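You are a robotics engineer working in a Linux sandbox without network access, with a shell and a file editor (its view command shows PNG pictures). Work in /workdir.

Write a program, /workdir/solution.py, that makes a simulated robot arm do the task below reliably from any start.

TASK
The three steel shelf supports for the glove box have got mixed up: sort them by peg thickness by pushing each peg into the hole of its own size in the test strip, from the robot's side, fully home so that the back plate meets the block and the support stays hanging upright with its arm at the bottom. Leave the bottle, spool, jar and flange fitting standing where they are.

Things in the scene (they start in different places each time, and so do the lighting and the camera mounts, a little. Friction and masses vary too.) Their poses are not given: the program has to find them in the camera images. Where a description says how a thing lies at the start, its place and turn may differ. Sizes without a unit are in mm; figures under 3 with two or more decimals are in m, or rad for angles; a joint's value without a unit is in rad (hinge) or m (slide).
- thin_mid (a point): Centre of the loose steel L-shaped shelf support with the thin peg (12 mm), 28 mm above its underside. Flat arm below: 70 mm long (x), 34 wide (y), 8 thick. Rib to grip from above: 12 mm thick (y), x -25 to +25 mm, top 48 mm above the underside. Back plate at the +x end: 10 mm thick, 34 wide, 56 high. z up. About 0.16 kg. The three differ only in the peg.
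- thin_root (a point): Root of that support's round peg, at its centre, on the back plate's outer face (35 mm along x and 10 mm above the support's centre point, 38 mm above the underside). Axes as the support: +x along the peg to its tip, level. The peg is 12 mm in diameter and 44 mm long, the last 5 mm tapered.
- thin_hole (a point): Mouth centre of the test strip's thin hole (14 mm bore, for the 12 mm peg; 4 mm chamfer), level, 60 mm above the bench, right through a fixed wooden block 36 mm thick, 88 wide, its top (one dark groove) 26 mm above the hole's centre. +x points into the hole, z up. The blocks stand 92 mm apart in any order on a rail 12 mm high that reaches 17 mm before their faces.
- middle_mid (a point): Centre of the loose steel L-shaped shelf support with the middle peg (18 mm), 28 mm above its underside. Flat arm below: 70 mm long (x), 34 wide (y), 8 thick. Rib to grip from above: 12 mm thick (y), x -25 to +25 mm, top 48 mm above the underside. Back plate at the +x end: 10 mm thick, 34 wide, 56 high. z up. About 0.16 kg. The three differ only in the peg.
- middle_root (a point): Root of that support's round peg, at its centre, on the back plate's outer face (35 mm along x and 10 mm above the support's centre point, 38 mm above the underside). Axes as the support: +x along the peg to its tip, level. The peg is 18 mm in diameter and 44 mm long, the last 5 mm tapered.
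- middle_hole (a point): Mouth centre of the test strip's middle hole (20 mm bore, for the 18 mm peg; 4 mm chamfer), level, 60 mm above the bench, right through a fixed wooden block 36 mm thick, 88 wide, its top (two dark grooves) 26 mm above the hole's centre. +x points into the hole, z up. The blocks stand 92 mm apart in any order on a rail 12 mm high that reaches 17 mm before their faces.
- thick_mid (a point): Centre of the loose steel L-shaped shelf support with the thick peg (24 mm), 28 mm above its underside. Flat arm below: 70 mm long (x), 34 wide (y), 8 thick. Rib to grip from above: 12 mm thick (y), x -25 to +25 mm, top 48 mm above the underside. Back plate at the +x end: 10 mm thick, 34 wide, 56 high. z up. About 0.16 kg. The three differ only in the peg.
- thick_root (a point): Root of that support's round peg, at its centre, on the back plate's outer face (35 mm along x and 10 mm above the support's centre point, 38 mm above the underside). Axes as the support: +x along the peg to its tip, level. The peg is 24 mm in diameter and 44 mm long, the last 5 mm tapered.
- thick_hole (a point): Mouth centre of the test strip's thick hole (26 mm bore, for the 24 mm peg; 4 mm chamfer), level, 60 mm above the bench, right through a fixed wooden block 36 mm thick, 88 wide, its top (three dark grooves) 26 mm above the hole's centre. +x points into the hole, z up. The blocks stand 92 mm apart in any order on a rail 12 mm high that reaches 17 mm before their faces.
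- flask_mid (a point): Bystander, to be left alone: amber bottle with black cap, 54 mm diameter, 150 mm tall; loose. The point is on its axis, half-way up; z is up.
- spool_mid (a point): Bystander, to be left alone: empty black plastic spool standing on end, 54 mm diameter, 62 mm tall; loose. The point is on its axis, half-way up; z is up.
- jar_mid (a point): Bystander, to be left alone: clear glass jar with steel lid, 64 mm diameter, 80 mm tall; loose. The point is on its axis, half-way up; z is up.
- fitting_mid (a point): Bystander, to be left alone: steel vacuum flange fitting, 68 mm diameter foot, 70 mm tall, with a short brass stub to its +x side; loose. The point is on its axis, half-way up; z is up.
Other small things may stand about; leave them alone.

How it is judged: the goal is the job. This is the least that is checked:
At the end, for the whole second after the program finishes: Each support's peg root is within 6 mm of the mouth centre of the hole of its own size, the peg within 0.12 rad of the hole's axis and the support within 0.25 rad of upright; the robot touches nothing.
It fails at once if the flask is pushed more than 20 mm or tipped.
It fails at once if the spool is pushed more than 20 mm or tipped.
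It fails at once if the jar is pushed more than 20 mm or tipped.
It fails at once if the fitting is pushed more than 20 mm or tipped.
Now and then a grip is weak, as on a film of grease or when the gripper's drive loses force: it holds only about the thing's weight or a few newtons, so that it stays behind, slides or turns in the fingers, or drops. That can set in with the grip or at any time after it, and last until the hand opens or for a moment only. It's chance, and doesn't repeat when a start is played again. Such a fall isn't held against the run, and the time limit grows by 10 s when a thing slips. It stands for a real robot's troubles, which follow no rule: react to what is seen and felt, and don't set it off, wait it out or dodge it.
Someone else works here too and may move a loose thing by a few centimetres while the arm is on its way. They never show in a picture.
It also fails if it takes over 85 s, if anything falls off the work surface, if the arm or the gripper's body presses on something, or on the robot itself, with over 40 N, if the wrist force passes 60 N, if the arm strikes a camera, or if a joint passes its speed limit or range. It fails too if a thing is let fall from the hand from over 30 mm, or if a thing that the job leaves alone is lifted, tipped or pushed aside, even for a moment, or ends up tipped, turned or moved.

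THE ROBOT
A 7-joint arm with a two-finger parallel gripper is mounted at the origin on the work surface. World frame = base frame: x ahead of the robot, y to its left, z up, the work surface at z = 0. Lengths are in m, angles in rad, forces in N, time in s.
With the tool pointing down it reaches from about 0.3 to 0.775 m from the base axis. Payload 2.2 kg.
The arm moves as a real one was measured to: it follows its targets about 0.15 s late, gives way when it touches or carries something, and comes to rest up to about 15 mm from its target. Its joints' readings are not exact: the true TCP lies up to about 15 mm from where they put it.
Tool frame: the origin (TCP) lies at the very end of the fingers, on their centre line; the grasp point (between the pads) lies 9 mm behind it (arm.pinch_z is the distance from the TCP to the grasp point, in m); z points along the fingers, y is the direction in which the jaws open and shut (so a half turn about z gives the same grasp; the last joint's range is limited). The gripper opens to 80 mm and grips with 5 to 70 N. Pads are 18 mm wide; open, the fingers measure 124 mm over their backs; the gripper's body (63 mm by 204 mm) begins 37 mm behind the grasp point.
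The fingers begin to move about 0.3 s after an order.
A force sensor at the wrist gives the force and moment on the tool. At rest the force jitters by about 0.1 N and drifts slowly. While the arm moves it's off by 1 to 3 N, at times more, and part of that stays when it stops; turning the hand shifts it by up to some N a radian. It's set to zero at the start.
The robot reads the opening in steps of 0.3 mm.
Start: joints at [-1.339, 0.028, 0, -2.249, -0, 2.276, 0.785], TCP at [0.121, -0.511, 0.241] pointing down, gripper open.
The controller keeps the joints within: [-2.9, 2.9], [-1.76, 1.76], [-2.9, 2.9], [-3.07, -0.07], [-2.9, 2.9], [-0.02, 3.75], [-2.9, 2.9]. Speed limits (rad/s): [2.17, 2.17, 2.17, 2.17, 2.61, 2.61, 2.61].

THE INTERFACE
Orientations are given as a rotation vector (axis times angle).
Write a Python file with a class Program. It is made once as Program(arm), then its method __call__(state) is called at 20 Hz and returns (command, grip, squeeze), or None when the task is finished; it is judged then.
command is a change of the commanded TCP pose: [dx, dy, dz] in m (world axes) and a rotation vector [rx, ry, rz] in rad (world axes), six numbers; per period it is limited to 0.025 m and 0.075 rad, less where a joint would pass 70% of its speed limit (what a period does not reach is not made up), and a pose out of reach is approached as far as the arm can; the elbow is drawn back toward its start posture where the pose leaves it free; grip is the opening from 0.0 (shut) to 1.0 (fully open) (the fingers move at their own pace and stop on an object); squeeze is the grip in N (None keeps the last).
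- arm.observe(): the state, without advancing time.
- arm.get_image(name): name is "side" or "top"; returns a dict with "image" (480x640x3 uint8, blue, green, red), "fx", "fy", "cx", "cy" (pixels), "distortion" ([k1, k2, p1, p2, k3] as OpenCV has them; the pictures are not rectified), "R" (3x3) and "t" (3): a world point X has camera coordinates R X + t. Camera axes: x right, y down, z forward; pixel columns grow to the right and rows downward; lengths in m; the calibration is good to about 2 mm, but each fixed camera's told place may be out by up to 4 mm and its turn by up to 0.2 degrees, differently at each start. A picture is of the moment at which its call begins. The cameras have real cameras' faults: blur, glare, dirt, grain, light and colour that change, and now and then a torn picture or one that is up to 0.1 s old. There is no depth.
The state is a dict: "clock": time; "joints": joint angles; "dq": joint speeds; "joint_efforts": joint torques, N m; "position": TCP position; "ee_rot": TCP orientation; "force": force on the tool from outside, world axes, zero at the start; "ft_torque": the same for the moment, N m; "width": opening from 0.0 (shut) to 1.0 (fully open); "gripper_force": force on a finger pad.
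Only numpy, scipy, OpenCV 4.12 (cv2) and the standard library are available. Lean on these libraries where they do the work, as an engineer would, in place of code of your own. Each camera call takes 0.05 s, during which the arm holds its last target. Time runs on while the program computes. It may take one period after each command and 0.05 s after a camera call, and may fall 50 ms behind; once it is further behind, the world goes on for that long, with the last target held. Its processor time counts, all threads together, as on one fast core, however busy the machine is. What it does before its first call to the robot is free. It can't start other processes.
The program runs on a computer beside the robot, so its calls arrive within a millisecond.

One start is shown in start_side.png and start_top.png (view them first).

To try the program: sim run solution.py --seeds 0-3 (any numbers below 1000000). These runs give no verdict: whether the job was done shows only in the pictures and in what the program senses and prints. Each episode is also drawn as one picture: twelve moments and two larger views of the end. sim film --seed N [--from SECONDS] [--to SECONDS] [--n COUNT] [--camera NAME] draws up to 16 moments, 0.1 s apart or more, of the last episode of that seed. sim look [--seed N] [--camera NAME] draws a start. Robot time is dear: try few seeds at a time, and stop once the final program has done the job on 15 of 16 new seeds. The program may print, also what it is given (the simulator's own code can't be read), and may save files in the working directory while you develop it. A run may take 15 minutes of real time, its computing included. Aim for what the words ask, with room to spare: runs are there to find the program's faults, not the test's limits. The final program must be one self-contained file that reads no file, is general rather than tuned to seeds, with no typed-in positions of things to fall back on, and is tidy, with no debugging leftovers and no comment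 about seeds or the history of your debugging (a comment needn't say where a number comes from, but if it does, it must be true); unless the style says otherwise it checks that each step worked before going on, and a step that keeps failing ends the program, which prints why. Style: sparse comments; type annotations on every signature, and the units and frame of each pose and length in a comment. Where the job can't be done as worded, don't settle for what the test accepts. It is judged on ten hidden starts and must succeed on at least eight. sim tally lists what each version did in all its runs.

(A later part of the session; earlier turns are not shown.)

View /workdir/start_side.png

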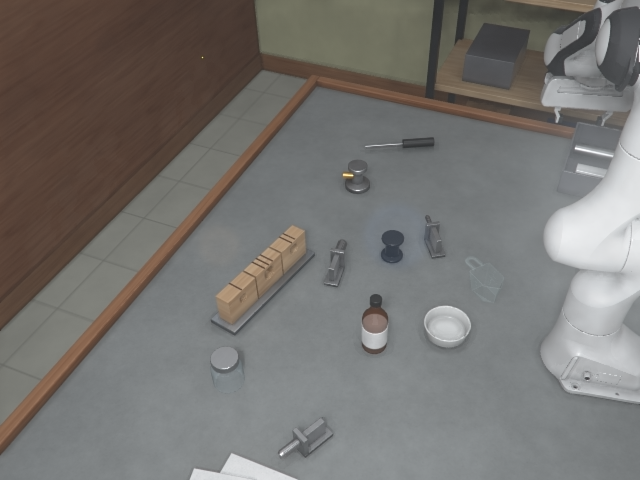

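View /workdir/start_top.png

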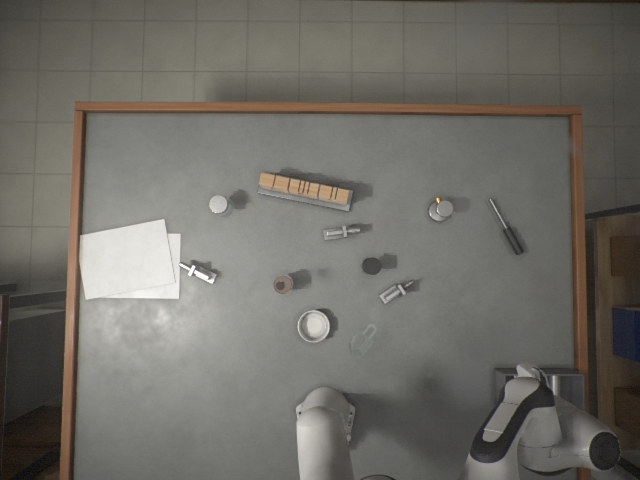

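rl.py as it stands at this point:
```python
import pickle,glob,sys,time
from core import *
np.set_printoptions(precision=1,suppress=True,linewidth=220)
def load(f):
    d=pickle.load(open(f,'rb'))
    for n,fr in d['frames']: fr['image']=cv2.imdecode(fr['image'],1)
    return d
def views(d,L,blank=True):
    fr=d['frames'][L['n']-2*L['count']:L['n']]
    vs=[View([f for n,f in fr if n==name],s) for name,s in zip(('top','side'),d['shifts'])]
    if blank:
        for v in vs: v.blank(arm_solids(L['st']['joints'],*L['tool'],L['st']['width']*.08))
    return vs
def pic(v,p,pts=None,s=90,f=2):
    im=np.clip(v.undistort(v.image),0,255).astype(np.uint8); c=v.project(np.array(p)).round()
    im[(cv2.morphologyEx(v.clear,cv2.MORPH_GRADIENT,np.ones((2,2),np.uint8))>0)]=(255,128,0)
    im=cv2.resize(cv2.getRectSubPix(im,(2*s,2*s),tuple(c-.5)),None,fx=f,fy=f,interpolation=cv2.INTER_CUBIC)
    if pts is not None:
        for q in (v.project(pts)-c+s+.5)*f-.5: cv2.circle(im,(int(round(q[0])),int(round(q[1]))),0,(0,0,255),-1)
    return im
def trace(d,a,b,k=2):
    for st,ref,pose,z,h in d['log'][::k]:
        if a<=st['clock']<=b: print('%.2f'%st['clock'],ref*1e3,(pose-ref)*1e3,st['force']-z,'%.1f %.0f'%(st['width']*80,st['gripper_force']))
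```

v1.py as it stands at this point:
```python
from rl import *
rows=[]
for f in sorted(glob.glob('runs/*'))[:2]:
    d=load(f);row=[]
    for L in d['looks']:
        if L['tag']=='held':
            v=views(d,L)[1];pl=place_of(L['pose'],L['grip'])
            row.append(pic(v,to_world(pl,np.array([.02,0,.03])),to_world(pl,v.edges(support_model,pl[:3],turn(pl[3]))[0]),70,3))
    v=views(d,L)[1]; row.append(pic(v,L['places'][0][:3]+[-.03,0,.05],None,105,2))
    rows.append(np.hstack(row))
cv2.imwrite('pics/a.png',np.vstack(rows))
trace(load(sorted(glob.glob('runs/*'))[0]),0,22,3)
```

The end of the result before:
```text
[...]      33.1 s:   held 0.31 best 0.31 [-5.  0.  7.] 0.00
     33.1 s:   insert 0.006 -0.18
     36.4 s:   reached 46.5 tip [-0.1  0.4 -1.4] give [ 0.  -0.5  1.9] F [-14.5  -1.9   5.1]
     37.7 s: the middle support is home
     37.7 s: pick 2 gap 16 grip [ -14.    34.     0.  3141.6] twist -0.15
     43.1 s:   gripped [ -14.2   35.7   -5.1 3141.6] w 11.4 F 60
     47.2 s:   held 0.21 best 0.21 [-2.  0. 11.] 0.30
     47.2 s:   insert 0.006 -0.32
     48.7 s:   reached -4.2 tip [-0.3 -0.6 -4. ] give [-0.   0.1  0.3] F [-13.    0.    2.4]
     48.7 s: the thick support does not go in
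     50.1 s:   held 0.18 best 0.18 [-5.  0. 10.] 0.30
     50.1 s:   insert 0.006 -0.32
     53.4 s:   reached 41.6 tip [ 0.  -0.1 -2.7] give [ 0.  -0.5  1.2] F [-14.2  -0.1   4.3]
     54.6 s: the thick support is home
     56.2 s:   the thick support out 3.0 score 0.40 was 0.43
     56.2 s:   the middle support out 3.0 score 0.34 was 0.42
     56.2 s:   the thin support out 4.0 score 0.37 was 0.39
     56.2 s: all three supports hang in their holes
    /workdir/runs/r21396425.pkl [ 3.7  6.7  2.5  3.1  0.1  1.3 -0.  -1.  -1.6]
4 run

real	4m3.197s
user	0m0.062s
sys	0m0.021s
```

```bash
cd /workdir; cat > v1.py <<'E'
from rl import *
rows=[]
for f in sys.argv[1:]:
    d=load(f);row=[]
    for L in d['looks']:
        if L['tag']=='held':
            v=views(d,L)[1];pl=place_of(L['pose'],L['grip'])
            im=pic(v,to_world(pl,np.array([.01,0,.03])),None,62,3); c=v.project(to_world(pl,np.array([.01,0,.03]))).round()
            for q in (v.project(to_world(pl,v.edges(support_model,pl[:3],turn(pl[3]))[0]))-c+62.5)*3-.5: cv2.circle(im,(int(round(q[0])),int(round(q[1]))),1,(0,0,255),-1)
            cv2.putText(im,'%.1f'%L['st']['clock'],(5,20),0,.7,(0,255,255),2);row.append(im)
    row+=[row[0]*0]*5
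    rows.append(np.hstack(row[:5]))
cv2.imwrite('pics/a.png',np.vstack(rows))
E
python3 v1.py runs/r21494840.pkl runs/r21504906.pkl runs/r21470107.pkl runs/r21396425.pkl
python3 -c "
from rl import *
d=load('runs/r21494840.pkl');trace(d,22.5,25.1,2);print();trace(d,9.5,12.5,2)
print();d=load('runs/r21470107.pkl');trace(d,12,20.2,3)
for f in sorted(glob.glob('runs/*')):
  d=load(f);t=np.array([l[0]['clock'] for l in d['log']]);g=np.diff(t);print([(round(float(a),1),round(float(b),2)) for a,b in zip(t,g) if b>.12])
"
```

View /workdir/pics/a.png

```text
22.54 [ 599.9  106.1   84.5 -200.2    0. ] [ 2.   0.9 12.6 -1.5  7.3] [ 0.4 -0.3  1.6] 43.9 0
22.64 [ 599.9  106.1   75.6 -199.2    0. ] [ 2.7  0.9 19.1 -2.2  0.6] [-0.1 -0.5  2. ] 43.9 0
22.74 [ 599.9  106.1   66.7 -198.3    0. ] [ 2.6  1.  21.7 -3.  -4.2] [ 0.2 -0.3  2.5] 43.9 0
22.84 [ 599.9  106.1   57.8 -197.3    0. ] [ 1.6  1.  21.2 -3.8 -5. ] [0.9 0.  1. ] 43.9 0
22.94 [ 599.9  106.1   49.  -196.4    0. ] [ 0.6  0.8 19.8 -4.8 -4.2] [-0.2  0.3  1.5] 43.9 0
23.04 [ 599.9  106.1   40.6 -195.5    0. ] [-0.4  0.6 18.5 -5.9 -3.4] [-0.1 -0.6  1.4] 43.9 0
23.14 [ 599.9  106.1   34.5 -194.9    0. ] [-1.6  0.3 15.9 -6.6 -2.7] [ 0.1 -0.1  1.4] 43.9 0
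23.24 [ 599.9  106.1   30.7 -194.5    0. ] [-2.8  0.1 11.8 -7.1 -1.8] [-0.1 -0.4  1.2] 43.9 0
23.34 [ 599.9  106.1   29.  -194.3    0. ] [-3.5 -0.   7.  -7.1 -0.7] [ 0.3 -0.2  1. ] 43.9 0
23.44 [ 599.9  106.1   29.  -194.3    0. ] [-3.   0.1  2.9 -6.9  0.3] [ 0.1 -0.1  0.9] 43.9 0
23.54 [ 599.9  106.1   29.  -194.3    0. ] [-1.9  0.2  1.2 -6.8  0.4] [ 0.5 -0.1  1. ] 43.9 0
23.64 [ 599.9  106.1   29.  -194.3    0. ] [-0.9  0.4  1.1 -6.7 -0.7] [ 0.2 -0.4  1.1] 43.9 0
23.74 [ 599.9  106.1   29.  -194.3    0. ] [-0.4  0.4  1.4 -6.3 -1.8] [ 0.3 -0.4  1.3] 43.9 0
23.84 [ 599.9  106.1   29.  -194.3    0. ] [-0.3  0.4  1.5 -6.  -2.1] [ 0.3 -0.4  1.3] 43.9 0
23.94 [ 599.9  106.1   29.  -194.3    0. ] [-0.3  0.4  1.5 -5.8 -2.1] [ 0.4 -0.4  1.3] 42.0 0
24.04 [ 599.9  106.1   29.  -194.3    0. ] [-0.3  0.3  1.5 -5.7 -2.2] [ 0.2 -0.4  1.2] 33.1 0
24.14 [ 599.9  106.1   29.  -194.3    0. ] [-0.3  0.3  1.5 -5.6 -2.3] [ 0.3 -0.4  1.2] 23.5 0
24.24 [ 599.9  106.1   29.  -194.3    0. ] [-0.3  0.3  1.5 -5.5 -2.3] [ 0.1 -0.5  1.2] 13.7 0
24.34 [ 599.9  106.1   29.  -194.3    0. ] [-0.3  0.2  1.5 -5.3 -2.5] [-2.  -1.   4.5] 11.4 60
24.44 [ 599.9  106.1   29.  -194.3    0. ] [-0.3  0.2  1.5 -5.2 -2.6] [-1.9 -0.8  4.7] 11.4 60
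24.54 [ 599.9  106.1   33.3 -194.3   -0.1] [-0.2  0.2 -2.7 -5.2 -2.6] [-0.  -0.4  1.8] 11.8 6
24.64 [ 599.9  106.1   43.2 -194.3   -0.3] [ -0.2   0.1 -12.7  -4.6  -2.4] [-0.3 -0.5  1.1] 11.8 6
24.74 [ 599.9  106.1   58.9 -194.3   -0.7] [  0.    0.2 -27.9  -4.3  -2.7] [-0.6 -0.9 -0. ] 11.8 6
24.84 [ 599.9  106.1   78.8 -194.3   -1.2] [  1.6   0.3 -43.1  -4.3  -5.9] [ 0.6 -0.6 -1. ] 11.8 6
24.94 [ 599.9  106.1   98.7 -194.3   -1.6] [  3.9   0.5 -49.9  -4.3  -6.9] [ 0.1 -0.1 -1.1] 11.4 5
25.04 [ 599.9  106.1   98.7 -194.3   -1.6] [  6.1   0.6 -28.7  -4.4  -7. ] [ 0.5 -0.6 -0.2] 1.6 0

9.52 [  519.    -39.9    29.  -1102.9     0. ] [ -1.5   0.9   7.5 -14.7   4.2] [-0.2 -0.2 -0.5] 43.9 0
9.62 [  519.    -39.9    29.  -1102.9     0. ] [ -0.5   0.6   5.  -11.2   4. ] [ 0.4 -0.3 -0.1] 43.9 0
9.72 [  519.    -39.9    29.  -1102.9     0. ] [ 0.2  0.3  4.5 -8.8  2.5] [-0.2 -0.4 -0.2] 43.9 0
9.82 [  519.    -39.9    29.  -1102.9     0. ] [ 0.3  0.1  4.5 -5.6  1. ] [-0.  -0.3 -0. ] 43.9 0
9.92 [  519.    -39.9    29.  -1102.9     0. ] [ 0.1 -0.1  3.8 -2.1 -0.1] [-0.1 -0.2  0.2] 43.9 0
10.02 [  519.    -39.9    29.  -1102.9     0. ] [ 0.  -0.1  2.4  0.7 -0.4] [-0.3 -0.1 -0.2] 43.9 0
10.12 [  519.    -39.9    29.  -1102.9     0. ] [-0.1 -0.1  0.5  2.4 -0.2] [ 0.3 -0.2 -0.2] 43.9 0
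10.22 [  519.    -39.9    29.  -1102.9     0. ] [-0.2 -0.  -1.1  2.9  0.2] [-0.3 -0.2 -0.1] 43.9 0
10.32 [  519.    -39.9    29.  -1102.9     0. ] [-0.1 -0.  -1.9  2.8  0.4] [-0.1 -0.5 -0.1] 43.9 0
10.42 [  519.    -39.9    29.  -1102.9     0. ] [ 0.  -0.  -1.9  2.7  0.4] [-0.1 -0.3  0.1] 43.9 0
10.52 [  519.    -39.9    29.  -1102.9     0. ] [ 0.1  0.  -2.   2.6  0.4] [-0.  -0.2  0. ] 42.0 0
10.62 [  519.    -39.9    29.  -1102.9     0. ] [ 0.1  0.1 -2.   2.6  0.4] [-0.  -0.3  0.1] 33.1 0
10.72 [  519.    -39.9    29.  -1102.9     0. ] [ 0.1  0.1 -2.1  2.6  0.4] [-0.1 -0.3  0.2] 23.5 0
10.82 [  519.    -39.9    29.  -1102.9     0. ] [ 0.2  0.1 -2.1  2.9  0.4] [ 0.6  0.3 -0.6] 13.7 21
10.92 [  519.    -39.9    29.  -1102.9     0. ] [ 0.3  0.2 -2.1  2.6  0.4] [-0.1 -0.2  0.9] 11.4 60
11.02 [  519.    -39.9    29.  -1102.9     0. ] [ 0.4  0.2 -2.1  2.5  0.6] [-0.5 -0.2  1.8] 11.4 60
11.12 [  519.    -39.9    33.1 -1102.9     0. ] [ 0.4  0.2 -6.2  2.5  0.7] [-1.1 -0.2  2.6] 11.4 60
11.22 [  519.    -39.9    42.8 -1102.9     0.1] [  0.4   0.2 -15.8   1.3   0.9] [-0.8  0.   1. ] 11.4 60
11.32 [  519.    -39.9    57.9 -1102.9     0.2] [  0.6   0.  -30.7  -2.6   2.6] [-0.7 -0.4 -2.3] 11.4 60
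11.42 [  519.    -39.9    77.1 -1102.9     0.3] [  1.6  -0.4 -46.8  -3.6   2. ] [-0.4 -0.8 -3.9] 11.4 60
11.52 [  519.    -39.9    96.4 -1102.9     0.4] [  3.4  -1.2 -55.3  -3.3   0.3] [-0.4 -0.5 -4.1] 11.4 60
11.62 [  519.    -39.9   114.3 -1102.9     0.5] [  5.8  -2.  -54.1  -2.9  -2.3] [-0.4 -1.  -2.4] 11.4 60
11.72 [  519.    -39.9   126.7 -1102.9     0.5] [  7.2  -2.3 -43.2  -2.5  -4.7] [ 0.2 -1.2 -1.3] 11.4 60
11.82 [  519.    -39.9   133.6 -1102.9     0.6] [  6.3  -1.9 -28.4  -1.9  -6.7] [-0.5 -0.9 -0.5] 11.4 60
11.92 [  519.    -39.9   134.9 -1102.9     0.6] [  4.   -1.1 -14.1  -1.2  -8.5] [ 0.7 -0.4 -0.1] 11.4 60
12.02 [  519.5   -38.7   134.9 -1095.3     0.6] [ 1.1 -1.5 -5.9 -8.  -9.3] [-0.2 -0.6 -1.1] 11.4 60
12.12 [  521.8   -32.5   134.9 -1057.3     0.6] [ -3.2  -7.2  -4.4 -44.9  -7.9] [-0.2 -0.4 -1.1] 11.4 60
12.22 [ 526.   -21.3  134.9 -989.     0.6] [  -8.7  -17.3   -5.6 -102.1   -6.3] [-0.6 -1.  -1.9] 11.4 60
12.32 [ 532.    -5.2  134.9 -890.3    0.6] [ -14.4  -29.    -5.7 -171.6   -6.1] [-0.2 -1.1 -2.2] 11.4 60
12.42 [ 539.4   14.6  134.9 -768.8    0.6] [ -19.2  -38.8   -4.5 -240.1   -7.1] [-1.7 -0.3 -2. ] 11.4 60

12.03 [ 633.1  279.7   29.  1269.     0. ] [ 0.   0.1  4.   0.2 -1.1] [0.1 0.  0.1] 43.9 0
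12.18 [ 633.1  279.7   29.  1269.     0. ] [-0.5 -0.3  1.2  0.   1.2] [ 0.1  0.2 -0.2] 43.9 0
12.32 [ 633.1  279.7   29.  1269.     0. ] [-0.5 -0.3 -0.8 -0.   2.2] [ 0.  -0.  -0.1] 43.9 0
12.47 [ 633.1  279.7   29.  1269.     0. ] [ 0.  -0.  -0.7 -0.   1.6] [-0.  -0.1  0.1] 42.0 0
12.62 [ 633.1  279.7   29.  1269.     0. ] [ 0.2  0.1 -0.5  0.   1.3] [ 0.  -0.1  0.1] 28.3 0
12.78 [ 633.1  279.7   29.  1269.     0. ] [ 0.2  0.  -0.6  0.   1.4] [ 1.1 -0.2 -0.4] 13.7 1
12.93 [ 633.1  279.7   29.  1269.     0. ] [ 0.6  0.1 -0.4 -0.1  0.9] [-0.5 -0.2  0.8] 11.4 60
13.07 [ 633.1  279.7   33.2 1269.     0. ] [ 0.6  0.1 -4.6 -0.1  1.1] [-0.5 -0.4  1.2] 11.4 60
13.22 [ 633.1  279.7   50.  1269.     0.2] [  0.7   0.4 -21.3  -0.3   0.2] [-0.1 -0.1 -1.2] 11.4 60
13.38 [ 633.1  279.7   77.9 1269.     0.5] [  2.4   1.8 -44.   -2.6  -6.9] [ 0.3 -0.1 -3.2] 11.4 60
13.53 [ 633.1  279.7  107.2 1269.     0.8] [  5.9   3.  -50.7  -2.5 -10.5] [ 0.5  0.5 -2.6] 11.8 31
13.68 [ 633.1  279.7  128.2 1269.     1. ] [  7.4   3.2 -36.7  -1.8  -6.6] [ 0.4 -0.3 -1.4] 11.8 30
13.82 [ 633.1  279.7  136.5 1269.     1. ] [  6.2   2.7 -15.5  -1.1  -3. ] [ 0.  -0.6 -0.3] 11.8 30
13.97 [ 632.8  277.7  136.5 1261.2    1. ] [ 4.1  3.2 -2.7  7.4 -2.3] [-0.1  0.2 -0.2] 11.8 30
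14.12 [ 630.1  260.3  136.5 1191.1    1. ] [ 4.5 18.9 -3.1 76.   0.2] [-0.   0.6 -1.5] 11.8 30
14.28 [ 624.8  225.3  136.5 1050.9    1. ] [  8.9  45.3  -5.5 195.2   4.1] [-0.4  1.6 -1.6] 11.8 30
14.43 [617.7 178.7 136.5 863.9   1. ] [ 15.6  66.   -7.3 292.9  10.2] [ 0.7  1.  -1.1] 11.8 30
14.57 [610.6 132.  136.5 676.9   1. ] [ 19.5  68.   -8.  321.4  14.6] [-1.   1.5 -1.4] 11.8 30
14.72 [603.4  85.4 136.5 489.9   1. ] [ 19.6  62.4  -6.9 324.6  17.8] [-0.2  0.4 -0.6] 11.8 30
14.88 [596.3  38.8 136.5 302.9   1. ] [ 17.3  60.9  -5.6 325.   19.4] [-0.1 -0.1 -1.7] 11.8 30
15.03 [589.2  -7.9 136.5 116.    1. ] [ 15.2  61.2  -5.2 325.3  20.2] [-0.8 -0.7 -0.9] 11.8 30
15.18 [583.  -48.6 136.5 -47.7   1. ] [ 13.   54.8  -5.  301.8  20.1] [-0.8  1.4 -1.4] 11.8 30
15.32 [ 579.4  -72.   136.5 -141.1    1. ] [  8.5  32.4  -4.5 216.9  19.5] [-0.7 -0.3 -0.4] 11.8 30
15.47 [ 578.5  -77.8  136.5 -164.5    1. ] [  3.7   6.2  -3.7 109.5  18.6] [-0.9 -2.3 -0.6] 11.8 30
15.62 [ 578.5  -77.8  136.5 -164.5    1. ] [ 1.6 -5.5 -3.6 44.3 18.3] [ 0.1 -1.2 -1.1] 11.8 30
15.78 [ 578.5  -77.8  136.5 -164.5    1. ] [ 1.9 -3.6 -3.8 25.5 16.9] [ 0.3  0.1 -1.2] 11.8 30
15.93 [ 578.5  -77.8  136.5 -164.5    1. ] [ 2.4  0.5 -3.1 13.8  8.7] [ 0.6  0.6 -1.1] 11.8 30
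16.07 [ 578.5  -77.8  136.5 -164.5    1. ] [ 1.1  1.2 -0.8  1.8  0.4] [ 0.1  0.2 -1.4] 11.8 30
16.23 [ 578.5  -77.8  135.6 -164.5    1. ] [-0.8  0.2  2.6 -6.8 -3.9] [ 0.  -0.4  0.2] 11.8 30
16.38 [ 578.5  -77.8  127.1 -164.5    1. ] [ -1.9   0.4  11.2 -10.2  -5.3] [ 0.9 -0.5  0.3] 11.8 30
16.52 [ 578.5  -77.8  110.1 -164.5    1. ] [-4.3  1.9 23.  -9.6 -7.5] [ 0.  -0.5  0.3] 11.8 30
16.68 [ 578.5  -77.8   90.2 -164.5    1. ] [ -4.6   2.4  32.2  -8.7 -11.8] [-0.3  0.   0.7] 11.8 30
16.82 [ 578.5  -77.8   70.4 -164.5    1. ] [ -4.9   1.9  33.   -8.  -11.2] [-0.4 -0.2  0.7] 11.8 30
16.98 [ 578.5  -77.8   56.2 -164.5    1. ] [ -5.1   1.3  25.8  -7.1 -10.3] [ 0.  -0.3 -0.4] 11.8 30
17.12 [ 578.5  -77.8   50.5 -164.5    1. ] [-2.5  0.8 15.1 -5.4 -7.5] [-0.3  0.5 -0.8] 11.8 30
17.27 [ 578.5  -77.8   50.5 -164.5    1. ] [-0.3  0.1  5.1 -3.1 -1.2] [ 0.3  0.1 -0.4] 11.8 30
17.43 [ 578.5  -77.8   50.5 -164.5    1. ] [ 1.7 -0.5  3.2 -0.2 -1.3] [ 0.   0.1 -0.3] 11.8 30
17.57 [ 578.5  -77.8   50.5 -164.5    1. ] [ 2.4 -0.5  3.5  2.8 -2.2] [-0.   0.  -0.2] 11.8 30
17.73 [ 578.5  -77.8   50.5 -164.5    1. ] [ 2.1 -0.2  2.7  3.7 -0.6] [ 0.  -0.2 -0. ] 11.8 30
18.38 [ 580.7  -78.2   50.5 -164.5    1. ] [ 0.9  7.3 -5.2  7.7 14.8] [0.1 0.  0.1] 11.8 30
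18.53 [ 584.   -78.7   50.5 -164.5    1. ] [-3.1  4.  -5.3  2.  15.2] [ 0.2  0.8 -0.8] 11.8 30
18.68 [ 587.2  -79.2   50.5 -164.5    1. ] [-7.4 -2.7 -5.3 -5.9 15.4] [ 0.2 -0.7  0.1] 11.8 30
18.83 [ 590.5  -79.8   50.5 -164.5    1. ] [-9.1 -1.6 -4.5 -2.8 12.8] [ 0.2  0.  -0.2] 11.8 30
18.98 [ 593.7  -80.3   50.5 -164.5    1. ] [-8.5  1.9 -2.3  2.6  6.5] [ 0.   0.6 -0.4] 11.8 30
19.13 [ 597.   -80.9   50.5 -164.5    1. ] [-8.6  2.8 -0.2  4.4  0.7] [ 0.2 -0.  -0. ] 11.8 30
19.28 [ 600.2  -81.4   50.5 -164.5    1. ] [-9.4  1.8  1.6  3.9 -4.3] [-0.  -0.1  0. ] 11.8 30
19.43 [ 603.5  -81.9   50.5 -164.5    1. ] [-10.2   1.3   2.8   3.   -8.6] [-0.2  0.1 -0.2] 11.8 30
19.58 [ 609.4  -82.9   50.5 -164.5    1. ] [-13.8   2.    1.6   2.5 -10. ] [-1.9  0.1 -0.2] 11.8 30
19.73 [ 615.3  -83.9   50.5 -164.5    1. ] [-18.3   2.8  -1.    3.3  -5.2] [-6.9  0.7  0.5] 11.8 30
19.88 [ 620.   -84.7   50.5 -164.5    1. ] [-22.8   3.5  -3.2   4.4   8.2] [-11.4   1.5   0. ] 11.8 30
20.03 [ 612.4  -83.8   50.2 -164.5    1. ] [-15.    2.4  -4.8   5.3  22.5] [-14.1   1.8  -0.5] 11.8 30
20.18 [ 611.5  -83.6   50.2 -164.5    1. ] [-14.1   2.   -6.3   6.8  27.5] [-14.1   2.5  -1.2] 11.8 30
[(0.0, 3.31), (5.6, 0.72), (8.5, 0.33), (16.8, 0.8), (23.4, 0.66), (25.4, 0.48), (33.0, 0.73), (39.1, 0.33), (40.5, 0.43), (47.1, 0.48), (50.0, 0.67)]
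[(0.0, 3.38), (6.8, 0.86), (10.0, 0.43), (17.8, 0.56), (21.9, 0.68), (25.0, 1.11), (26.5, 0.57), (27.9, 0.49), (33.1, 0.97), (35.4, 1.04), (37.8, 0.37), (39.0, 0.56), (45.1, 0.38), (51.4, 0.58), (53.2, 0.57), (61.5, 0.47), (67.0, 0.54), (68.5, 0.57), (76.7, 0.88)]
[(0.0, 3.33), (5.9, 0.65), (7.9, 0.39), (15.0, 0.68), (18.1, 1.41), (20.4, 0.49), (21.7, 0.54), (26.5, 1.48), (28.4, 0.57), (30.0, 0.5), (36.1, 0.53), (41.8, 0.41), (43.1, 0.54), (52.0, 0.4), (54.7, 1.68), (56.9, 0.55), (58.5, 0.33), (64.0, 0.52), (70.8, 0.77), (72.5, 0.68), (80.7, 0.82)]
[(0.0, 3.3), (6.8, 0.73), (8.9, 0.53), (16.0, 0.61), (19.2, 1.33), (21.9, 1.2), (24.6, 0.45), (25.9, 0.55), (31.3, 0.43), (37.0, 0.46), (38.5, 0.53), (46.2, 0.39), (52.8, 0.33), (53.9, 0.51), (61.2, 0.53), (67.4, 1.11), (69.2, 1.77), (73.1, 0.58), (74.5, 0.53)]
```

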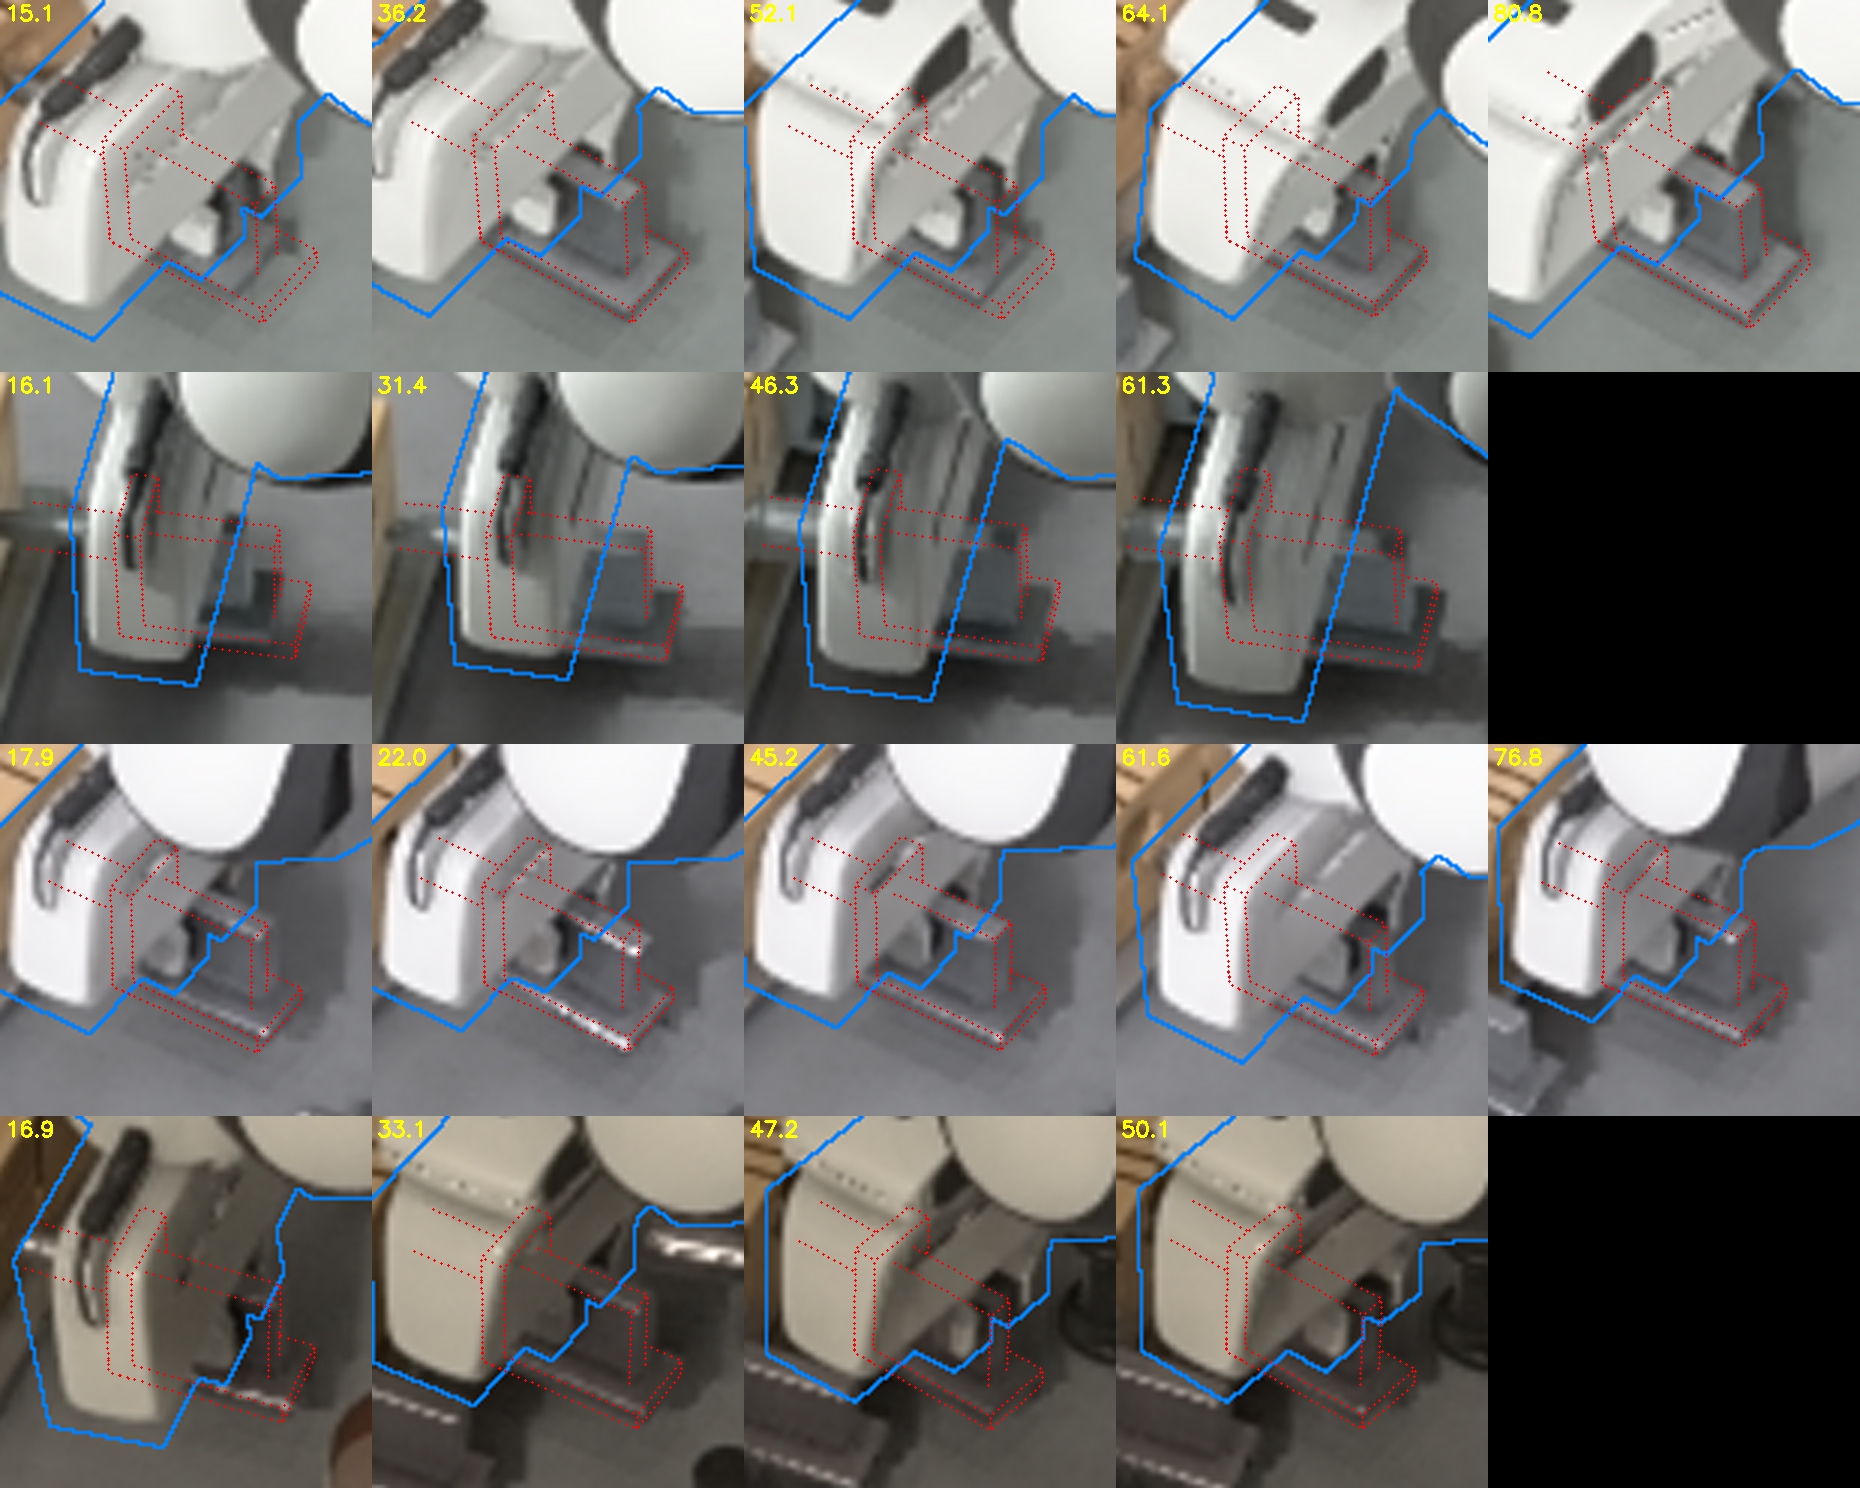

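```bash
cd /workdir; cat > v4.py <<'E'
from rl import *
class C(Calibration):
    def measure(s,index,view,frames,model,origin,axes,span,least,sigma):
        n=len(s.rows); edges=view.edges(model,origin,axes);point=origin+axes@edges[0].mean(0);sw=s.sideways(view,point)
        rows=sw@(s.arm_rows(frames,point)+s.camera_rows(index,view,point))
        sh,sc=climb(lambda x:mean_agreement([view],[edges],origin+x@sw,axes),np.zeros(2),[.0015,.0015],3,13)
        super().measure(index,view,frames,model,origin,axes,span,least,sigma)
        s.txt+=' | %s wide%s %.2f'%((s.values[-1]*sigma-rows@s.estimate)*1e3 if len(s.rows)>n else '   --    ',(sh-rows@s.estimate)*1e3,sc)
for f in sys.argv[1:]:
    d=load(f);print(f);c=None;T=[]
    for L in d['looks']:
        vs=views(d,L,False)
        c=c or C(vs,raised(L['places'][0][:3],.086)); c.txt=''
        still=np.abs(L['st']['dq'][:6]).max()<.04
        c.update(vs,L['st']);T.append((L,c.txt,np.abs(L['st']['dq']).max()))
    for L,t,dq in T[:12]: print('%5.1f %-5s'%(L['st']['clock'],L['tag'][:5]),L['rows'],'%.2f'%dq,'vs final',(L['tool'][0]-c.tool(L['st'])[0])*1e3,t)
E
python3 v4.py runs/r21494840.pkl runs/r21504906.pkl runs/r21470107.pkl
cat > v5.py <<'E'
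from rl import *
rows=[]
for f in sys.argv[1:]:
    d=load(f);row=[]
    LL=[(a,b) for a,b in zip(d['looks'],d['looks'][1:]) if a['tag']=='pick']
    for L,N in LL[:2]+LL[6:8]:
        pl=N['places'][5+L['sup']]; print(f,'%.1f'%L['st']['clock'],L['places'][5+L['sup']]*1e3,pl*1e3)
        for v in views(d,L): row.append(pic(v,to_world(pl,np.array([.02,0,.03])),to_world(pl,v.edges(support_model,pl[:3],turn(pl[3]))[0]),60,2))
    row+=[row[0]*0]*8;rows.append(np.hstack(row[:8]))
cv2.imwrite('pics/a.png',np.vstack(rows))
E
python3 v5.py runs/r21494840.pkl runs/r21504906.pkl runs/r21470107.pkl
```

View /workdir/pics/a.png

```text
runs/r21494840.pkl
  6.0 pick  2 0.14 vs final [ 2.5 -5.9  4.9]  | [ 4.5 -1.5] wide[ 4.5 -1.5] 0.80 | [ 6.8 -4.5] wide[ 6.8 -4.5] 0.70 | [1.9 0.7] wide[1.7 1. ] 0.59
  8.0 pick  2 0.06 vs final [ 3.3 -5.9  5.2]  | [ 0.4 -0.4] wide[ 0.5 -0.4] 0.80 | [0.7 0. ] wide[ 1.  -0.3] 0.77 | [-0.4  0. ] wide[-0.2 -0.3] 0.58
 15.1 held  5 0.03 vs final [-0.6  0.2  0.7]  | [-0.4 -1.1] wide[-0.3 -0.9] 0.57 | [-0.4 -0.8] wide[-0.6 -1. ] 0.78 | [-1.9 -1.1] wide[-1.8 -1.2] 0.31
 18.4 recov 8 0.00 vs final [-0.1  0.2  0. ]  | [0.4 1.1] wide[0.3 0.8] 0.68 | [-0.4 -0.4] wide[-0.1 -0.1] 0.69 | [ 0.  -0.4] wide[-0.1 -0.2] 0.34
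 20.5 pick  11 0.02 vs final [0.  0.3 0. ]  | [ 0.  -0.4] wide[ 0.  -0.5] 0.75 | [-0.  0.] wide[0.2 0.2] 0.68 | [0. 0.] wide[-0.   0.1] 0.33
 21.8 pick  14 0.01 vs final [-0.1  0.3  0.1]  | [0. 0.] wide[0.  0.3] 0.70 | [ 0.  -0.7] wide[-0.  -0.8] 0.78 |    --     wide[-0.7 -1. ] 0.30
 26.8 recov 17 0.00 vs final [-0.   0.2 -0.2]  | [0.  0.4] wide[0.  0.4] 0.75 | [0. 0.] wide[ 0.2 -0.4] 0.67 | [-0.4  0. ] wide[-0.4  0.1] 0.33
 28.5 pick  20 0.00 vs final [-0.  -0.2 -0.3]  | [-0.7  0.4] wide[-0.7  0.3] 0.74 | [-0.  0.] wide[ 0.2 -0. ] 0.67 | [-2.6 -0. ] wide[-2.9  0.1] 0.31
 30.1 pick  23 0.01 vs final [-0.1 -0.1 -0.2]  | [ 0.  -0.4] wide[-0.2 -0.2] 0.69 | [0.4 0. ] wide[ 0.4 -0.3] 0.77 | [-0.4 -0.4] wide[-0.4 -0.2] 0.31
 36.2 held  25 0.01 vs final [-0.2 -0.1 -0. ]  | [0. 0.] wide[ 0.2 -0.3] 0.59 | [0. 0.] wide[ 0. -0.] 0.79 |    --     wide[-1.1 -0.9] 0.30
 41.9 pick  28 0.04 vs final [-0.3  0.5 -0.2]  | [-0.7 -1.5] wide[-0.9 -1.6] 0.82 | [-1.9 -1.9] wide[-1.8 -1.7] 0.79 | [ 0.4 -0.4] wide[ 0.6 -0.3] 0.41
 43.2 pick  31 0.05 vs final [-0.5  0.6 -0.3]  | [ 1.1 -1.5] wide[ 1.3 -1.7] 0.83 | [ 0.4 -1.5] wide[ 0.4 -1.4] 0.77 | [ 0.4 -1.5] wide[ 0.3 -1.4] 0.39
runs/r21504906.pkl
  6.9 pick  2 0.15 vs final [ 4.3 -3.9  7.4]  | [ 1.9 -3.8] wide[ 1.9 -3.8] 0.74 | [ 4.9 -7.1] wide[ 4.9 -7.1] 0.63 | [ 2.6 -1.1] wide[ 2.4 -1.1] 0.40
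  9.0 pick  2 0.09 vs final [ 5.3 -3.4  7.8]  | [1.9 0.4] wide[2.  0.1] 0.76 | [0.  0.4] wide[0.6 0.7] 0.66 | [ 0.4 -0.7] wide[ 0.3 -0.8] 0.39
 16.1 held  5 0.01 vs final [-0.8  2.4  1.5]  | [ 0.7 -1.5] wide[ 0.5 -1.6] 0.80 | [ 0.4 -1.1] wide[ 0.3 -1.1] 0.74 | [-1.1  0.7] wide[-1.3  1. ] 0.42
 19.5 recov 7 0.00 vs final [-0.9  2.2  0.2]  | [-0.4  0.8] wide[-0.5  0.7] 0.80 | [ 0.8 -0.4] wide[ 0.8 -0.4] 0.66 |    --     wide[-2.3  1.2] 0.29
 22.2 recov 10 0.01 vs final [0.2 2.2 0.9]  | [-1.9  1.9] wide[-2.2  1.7] 0.79 | [-3.4  0. ] wide[-3.1 -0.1] 0.64 | [-3.8  4.5] wide[-4.   4.6] 0.41
 24.7 pick  13 0.03 vs final [-0.7  1.9  1. ]  | [ 1.5 -0.4] wide[ 1.5 -0.3] 0.80 | [ 1.9 -1.1] wide[ 1.7 -1.3] 0.66 | [-1.1  1.1] wide[14.9 27. ] 0.33
 26.0 pick  15 0.05 vs final [-0.6  1.7  0.8]  | [ 0.  -1.1] wide[-0.  -0.9] 0.78 | [ 0.7 -1.1] wide[ 0.6 -0.9] 0.71 |    --     wide[-3.5  0.3] 0.30
 31.4 held  18 0.01 vs final [-0.5  1.3  0.8]  | [0.4 0. ] wide[ 0.3 -0.1] 0.80 | [0.4 0. ] wide[0.2 0.2] 0.73 | [-2.3  2.2] wide[14.3 27.9] 0.35
 37.1 pick  21 0.01 vs final [-0.6  1.   0.1]  | [-0.4  0.4] wide[-0.4  0.1] 0.79 | [0.7 0. ] wide[ 0.6 -0. ] 0.68 | [ 0.7 -0.7] wide[ 0.4 -0.7] 0.35
 38.6 pick  24 0.02 vs final [-0.8  0.8  0. ]  | [-0.4 -0.7] wide[-0.6 -0.6] 0.79 | [0.7 0. ] wide[0.6 0.3] 0.70 | [-0.4 -0.7] wide[-0.4 -0.8] 0.36
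 46.3 held  27 0.04 vs final [-0.7  0.8  0.4]  | [0.4 0.4] wide[0.3 0.5] 0.78 | [0.4 0.7] wide[0.4 0.9] 0.72 | [-1.9  1.9] wide[-2.2  2.2] 0.48
 52.9 pick  27 0.07 vs final [-0.6  1.8  0.4]  | [3.  0.4] wide[3.3 0.4] 0.78 | [2.2 1.1] wide[2. 1.] 0.79 | [ 4.5 -6.4] wide[ 4.8 -6.4] 0.31
runs/r21470107.pkl
  6.9 pick  2 0.13 vs final [-2.1 -6.4  4.4]  | [2.6 4.5] wide[2.6 4.5] 0.72 | [ 7.9 -3. ] wide[ 7.9 -3. ] 0.64 | [ 2.6 -0.7] wide[ 2.8 -0.5] 0.43
 10.1 pick  2 0.07 vs final [-1.7 -6.1  4.8]  | [0.8 1.9] wide[1.  1.7] 0.72 | [0.8 0. ] wide[ 0.4 -0.2] 0.62 | [1.9 0. ] wide[1.9 0.3] 0.48
 17.9 held  5 0.03 vs final [-0.3  0.2  0.2]  | [-0.   0.4] wide[-0.2  0.5] 0.76 | [0.8 0.4] wide[0.3 0. ] 0.77 | [-0.7 -0.4] wide[-0.8 -0.4] 0.35
 22.0 held  5 0.02 vs final [-0.3  0.1  0.2]  | [0.  0.7] wide[0.1 0.7] 0.76 | [ 0.4 -1.1] wide[ 0.2 -1.1] 0.78 | [-1.5  0.4] wide[-1.5  0.3] 0.30
 25.3 recov 8 0.00 vs final [-0.3 -0.1 -0.4]  | [0. 0.] wide[-0.1  0. ] 0.78 | [ 0.  -1.1] wide[-0. -1.] 0.68 | [-0.4 -0.4] wide[-0.5 -0.2] 0.44
 26.6 pick  11 0.01 vs final [-0.3 -0.5 -0.4]  | [-0.4  0. ] wide[-0.4  0. ] 0.76 | [ 0.  -0.8] wide[ 0.  -0.6] 0.72 | [-1.5  0.8] wide[-0.7  0. ] 0.34
 28.0 pick  14 0.05 vs final [-0.8 -0.4 -0.7]  | [ 0.8 -1.5] wide[ 0.6 -1.7] 0.76 | [ 0.  -1.5] wide[-0.  -1.3] 0.77 | [-0.7 -1.9] wide[-0.7 -1.8] 0.39
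 33.4 recov 17 0.00 vs final [-0.6 -0.3 -0.8]  | [ 0.  -0.4] wide[-0.  -0.1] 0.80 | [-0.4 -0.4] wide[ 0.  -0.3] 0.74 | [0. 0.] wide[-0.  -0.1] 0.46
 35.7 recov 20 0.00 vs final [-0.8 -0.2  0.1]  | [-1.5  1.9] wide[-1.5  2. ] 0.75 | [-2.2  0.4] wide[-2.1  0.7] 0.64 | [1.1 1.1] wide[1.2 1.2] 0.36
 37.9 pick  23 0.04 vs final [-0.6  0.1 -0.2]  | [ 1.1 -0.4] wide[ 1.1 -0.4] 0.77 | [ 0.4 -0.8] wide[ 0.4 -0.7] 0.73 | [-0.4 -0.4] wide[-0.2 -0.7] 0.32
 39.1 pick  26 0.05 vs final [-0.7 -0.1 -0.6]  | [ 0.  -1.1] wide[-0.1 -1.3] 0.77 | [ 0.  -0.7] wide[ 0.2 -0.6] 0.76 | [-0.4 -1.1] wide[-0.3 -1.2] 0.36
 45.2 held  26 0.05 vs final [-0.8 -0.1 -0.7]  | [0.  1.5] wide[0.2 1.9] 0.77 | [0.4 1.1] wide[0.3 1.2] 0.78 | [-0.4  0.7] wide[-0.3  0.6] 0.36
runs/r21494840.pkl 6.0 [ 523.5  -45.     0.  5467.8] [ 523.7  -45.     0.  5467.8]
runs/r21494840.pkl 8.0 [ 523.7  -45.     0.  5467.8] [ 523.8  -45.     0.  5480.3]
runs/r21494840.pkl 41.9 [ 546.8 -251.7    0.  3602.7] [ 547.3 -251.2    0.  3610.2]
runs/r21494840.pkl 43.2 [ 547.3 -251.2    0.  3610.2] [ 547.7 -250.8    0.  3615.2]
runs/r21504906.pkl 6.9 [ 538.5  362.5    0.  5699.6] [ 538.3  362.5    0.  5702.1]
runs/r21504906.pkl 9.0 [ 538.3  362.5    0.  5702.1] [ 538.3  362.5    0.  5707.1]
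runs/r21504906.pkl 52.9 [ 539.8 -369.5    0.   299.3] [ 540.  -369.7    0.   296.8]
runs/r21504906.pkl 54.0 [ 540.  -369.7    0.   296.8] [ 540.  -369.7    0.   294.3]
runs/r21470107.pkl 6.9 [ 614.5  283.     0.  1299. ] [ 631.  273.    0. 1269.]
runs/r21470107.pkl 10.1 [ 631.  273.    0. 1269.] [ 631.  273.    0. 1269.]
runs/r21470107.pkl 51.5 [ 486.7 -200.5    0.  1369. ] [ 486.7 -200.5    0.  1369. ]
runs/r21470107.pkl 53.3 [ 486.7 -200.5    0.  1369. ] [ 486.7 -200.5    0.  1369. ]
```

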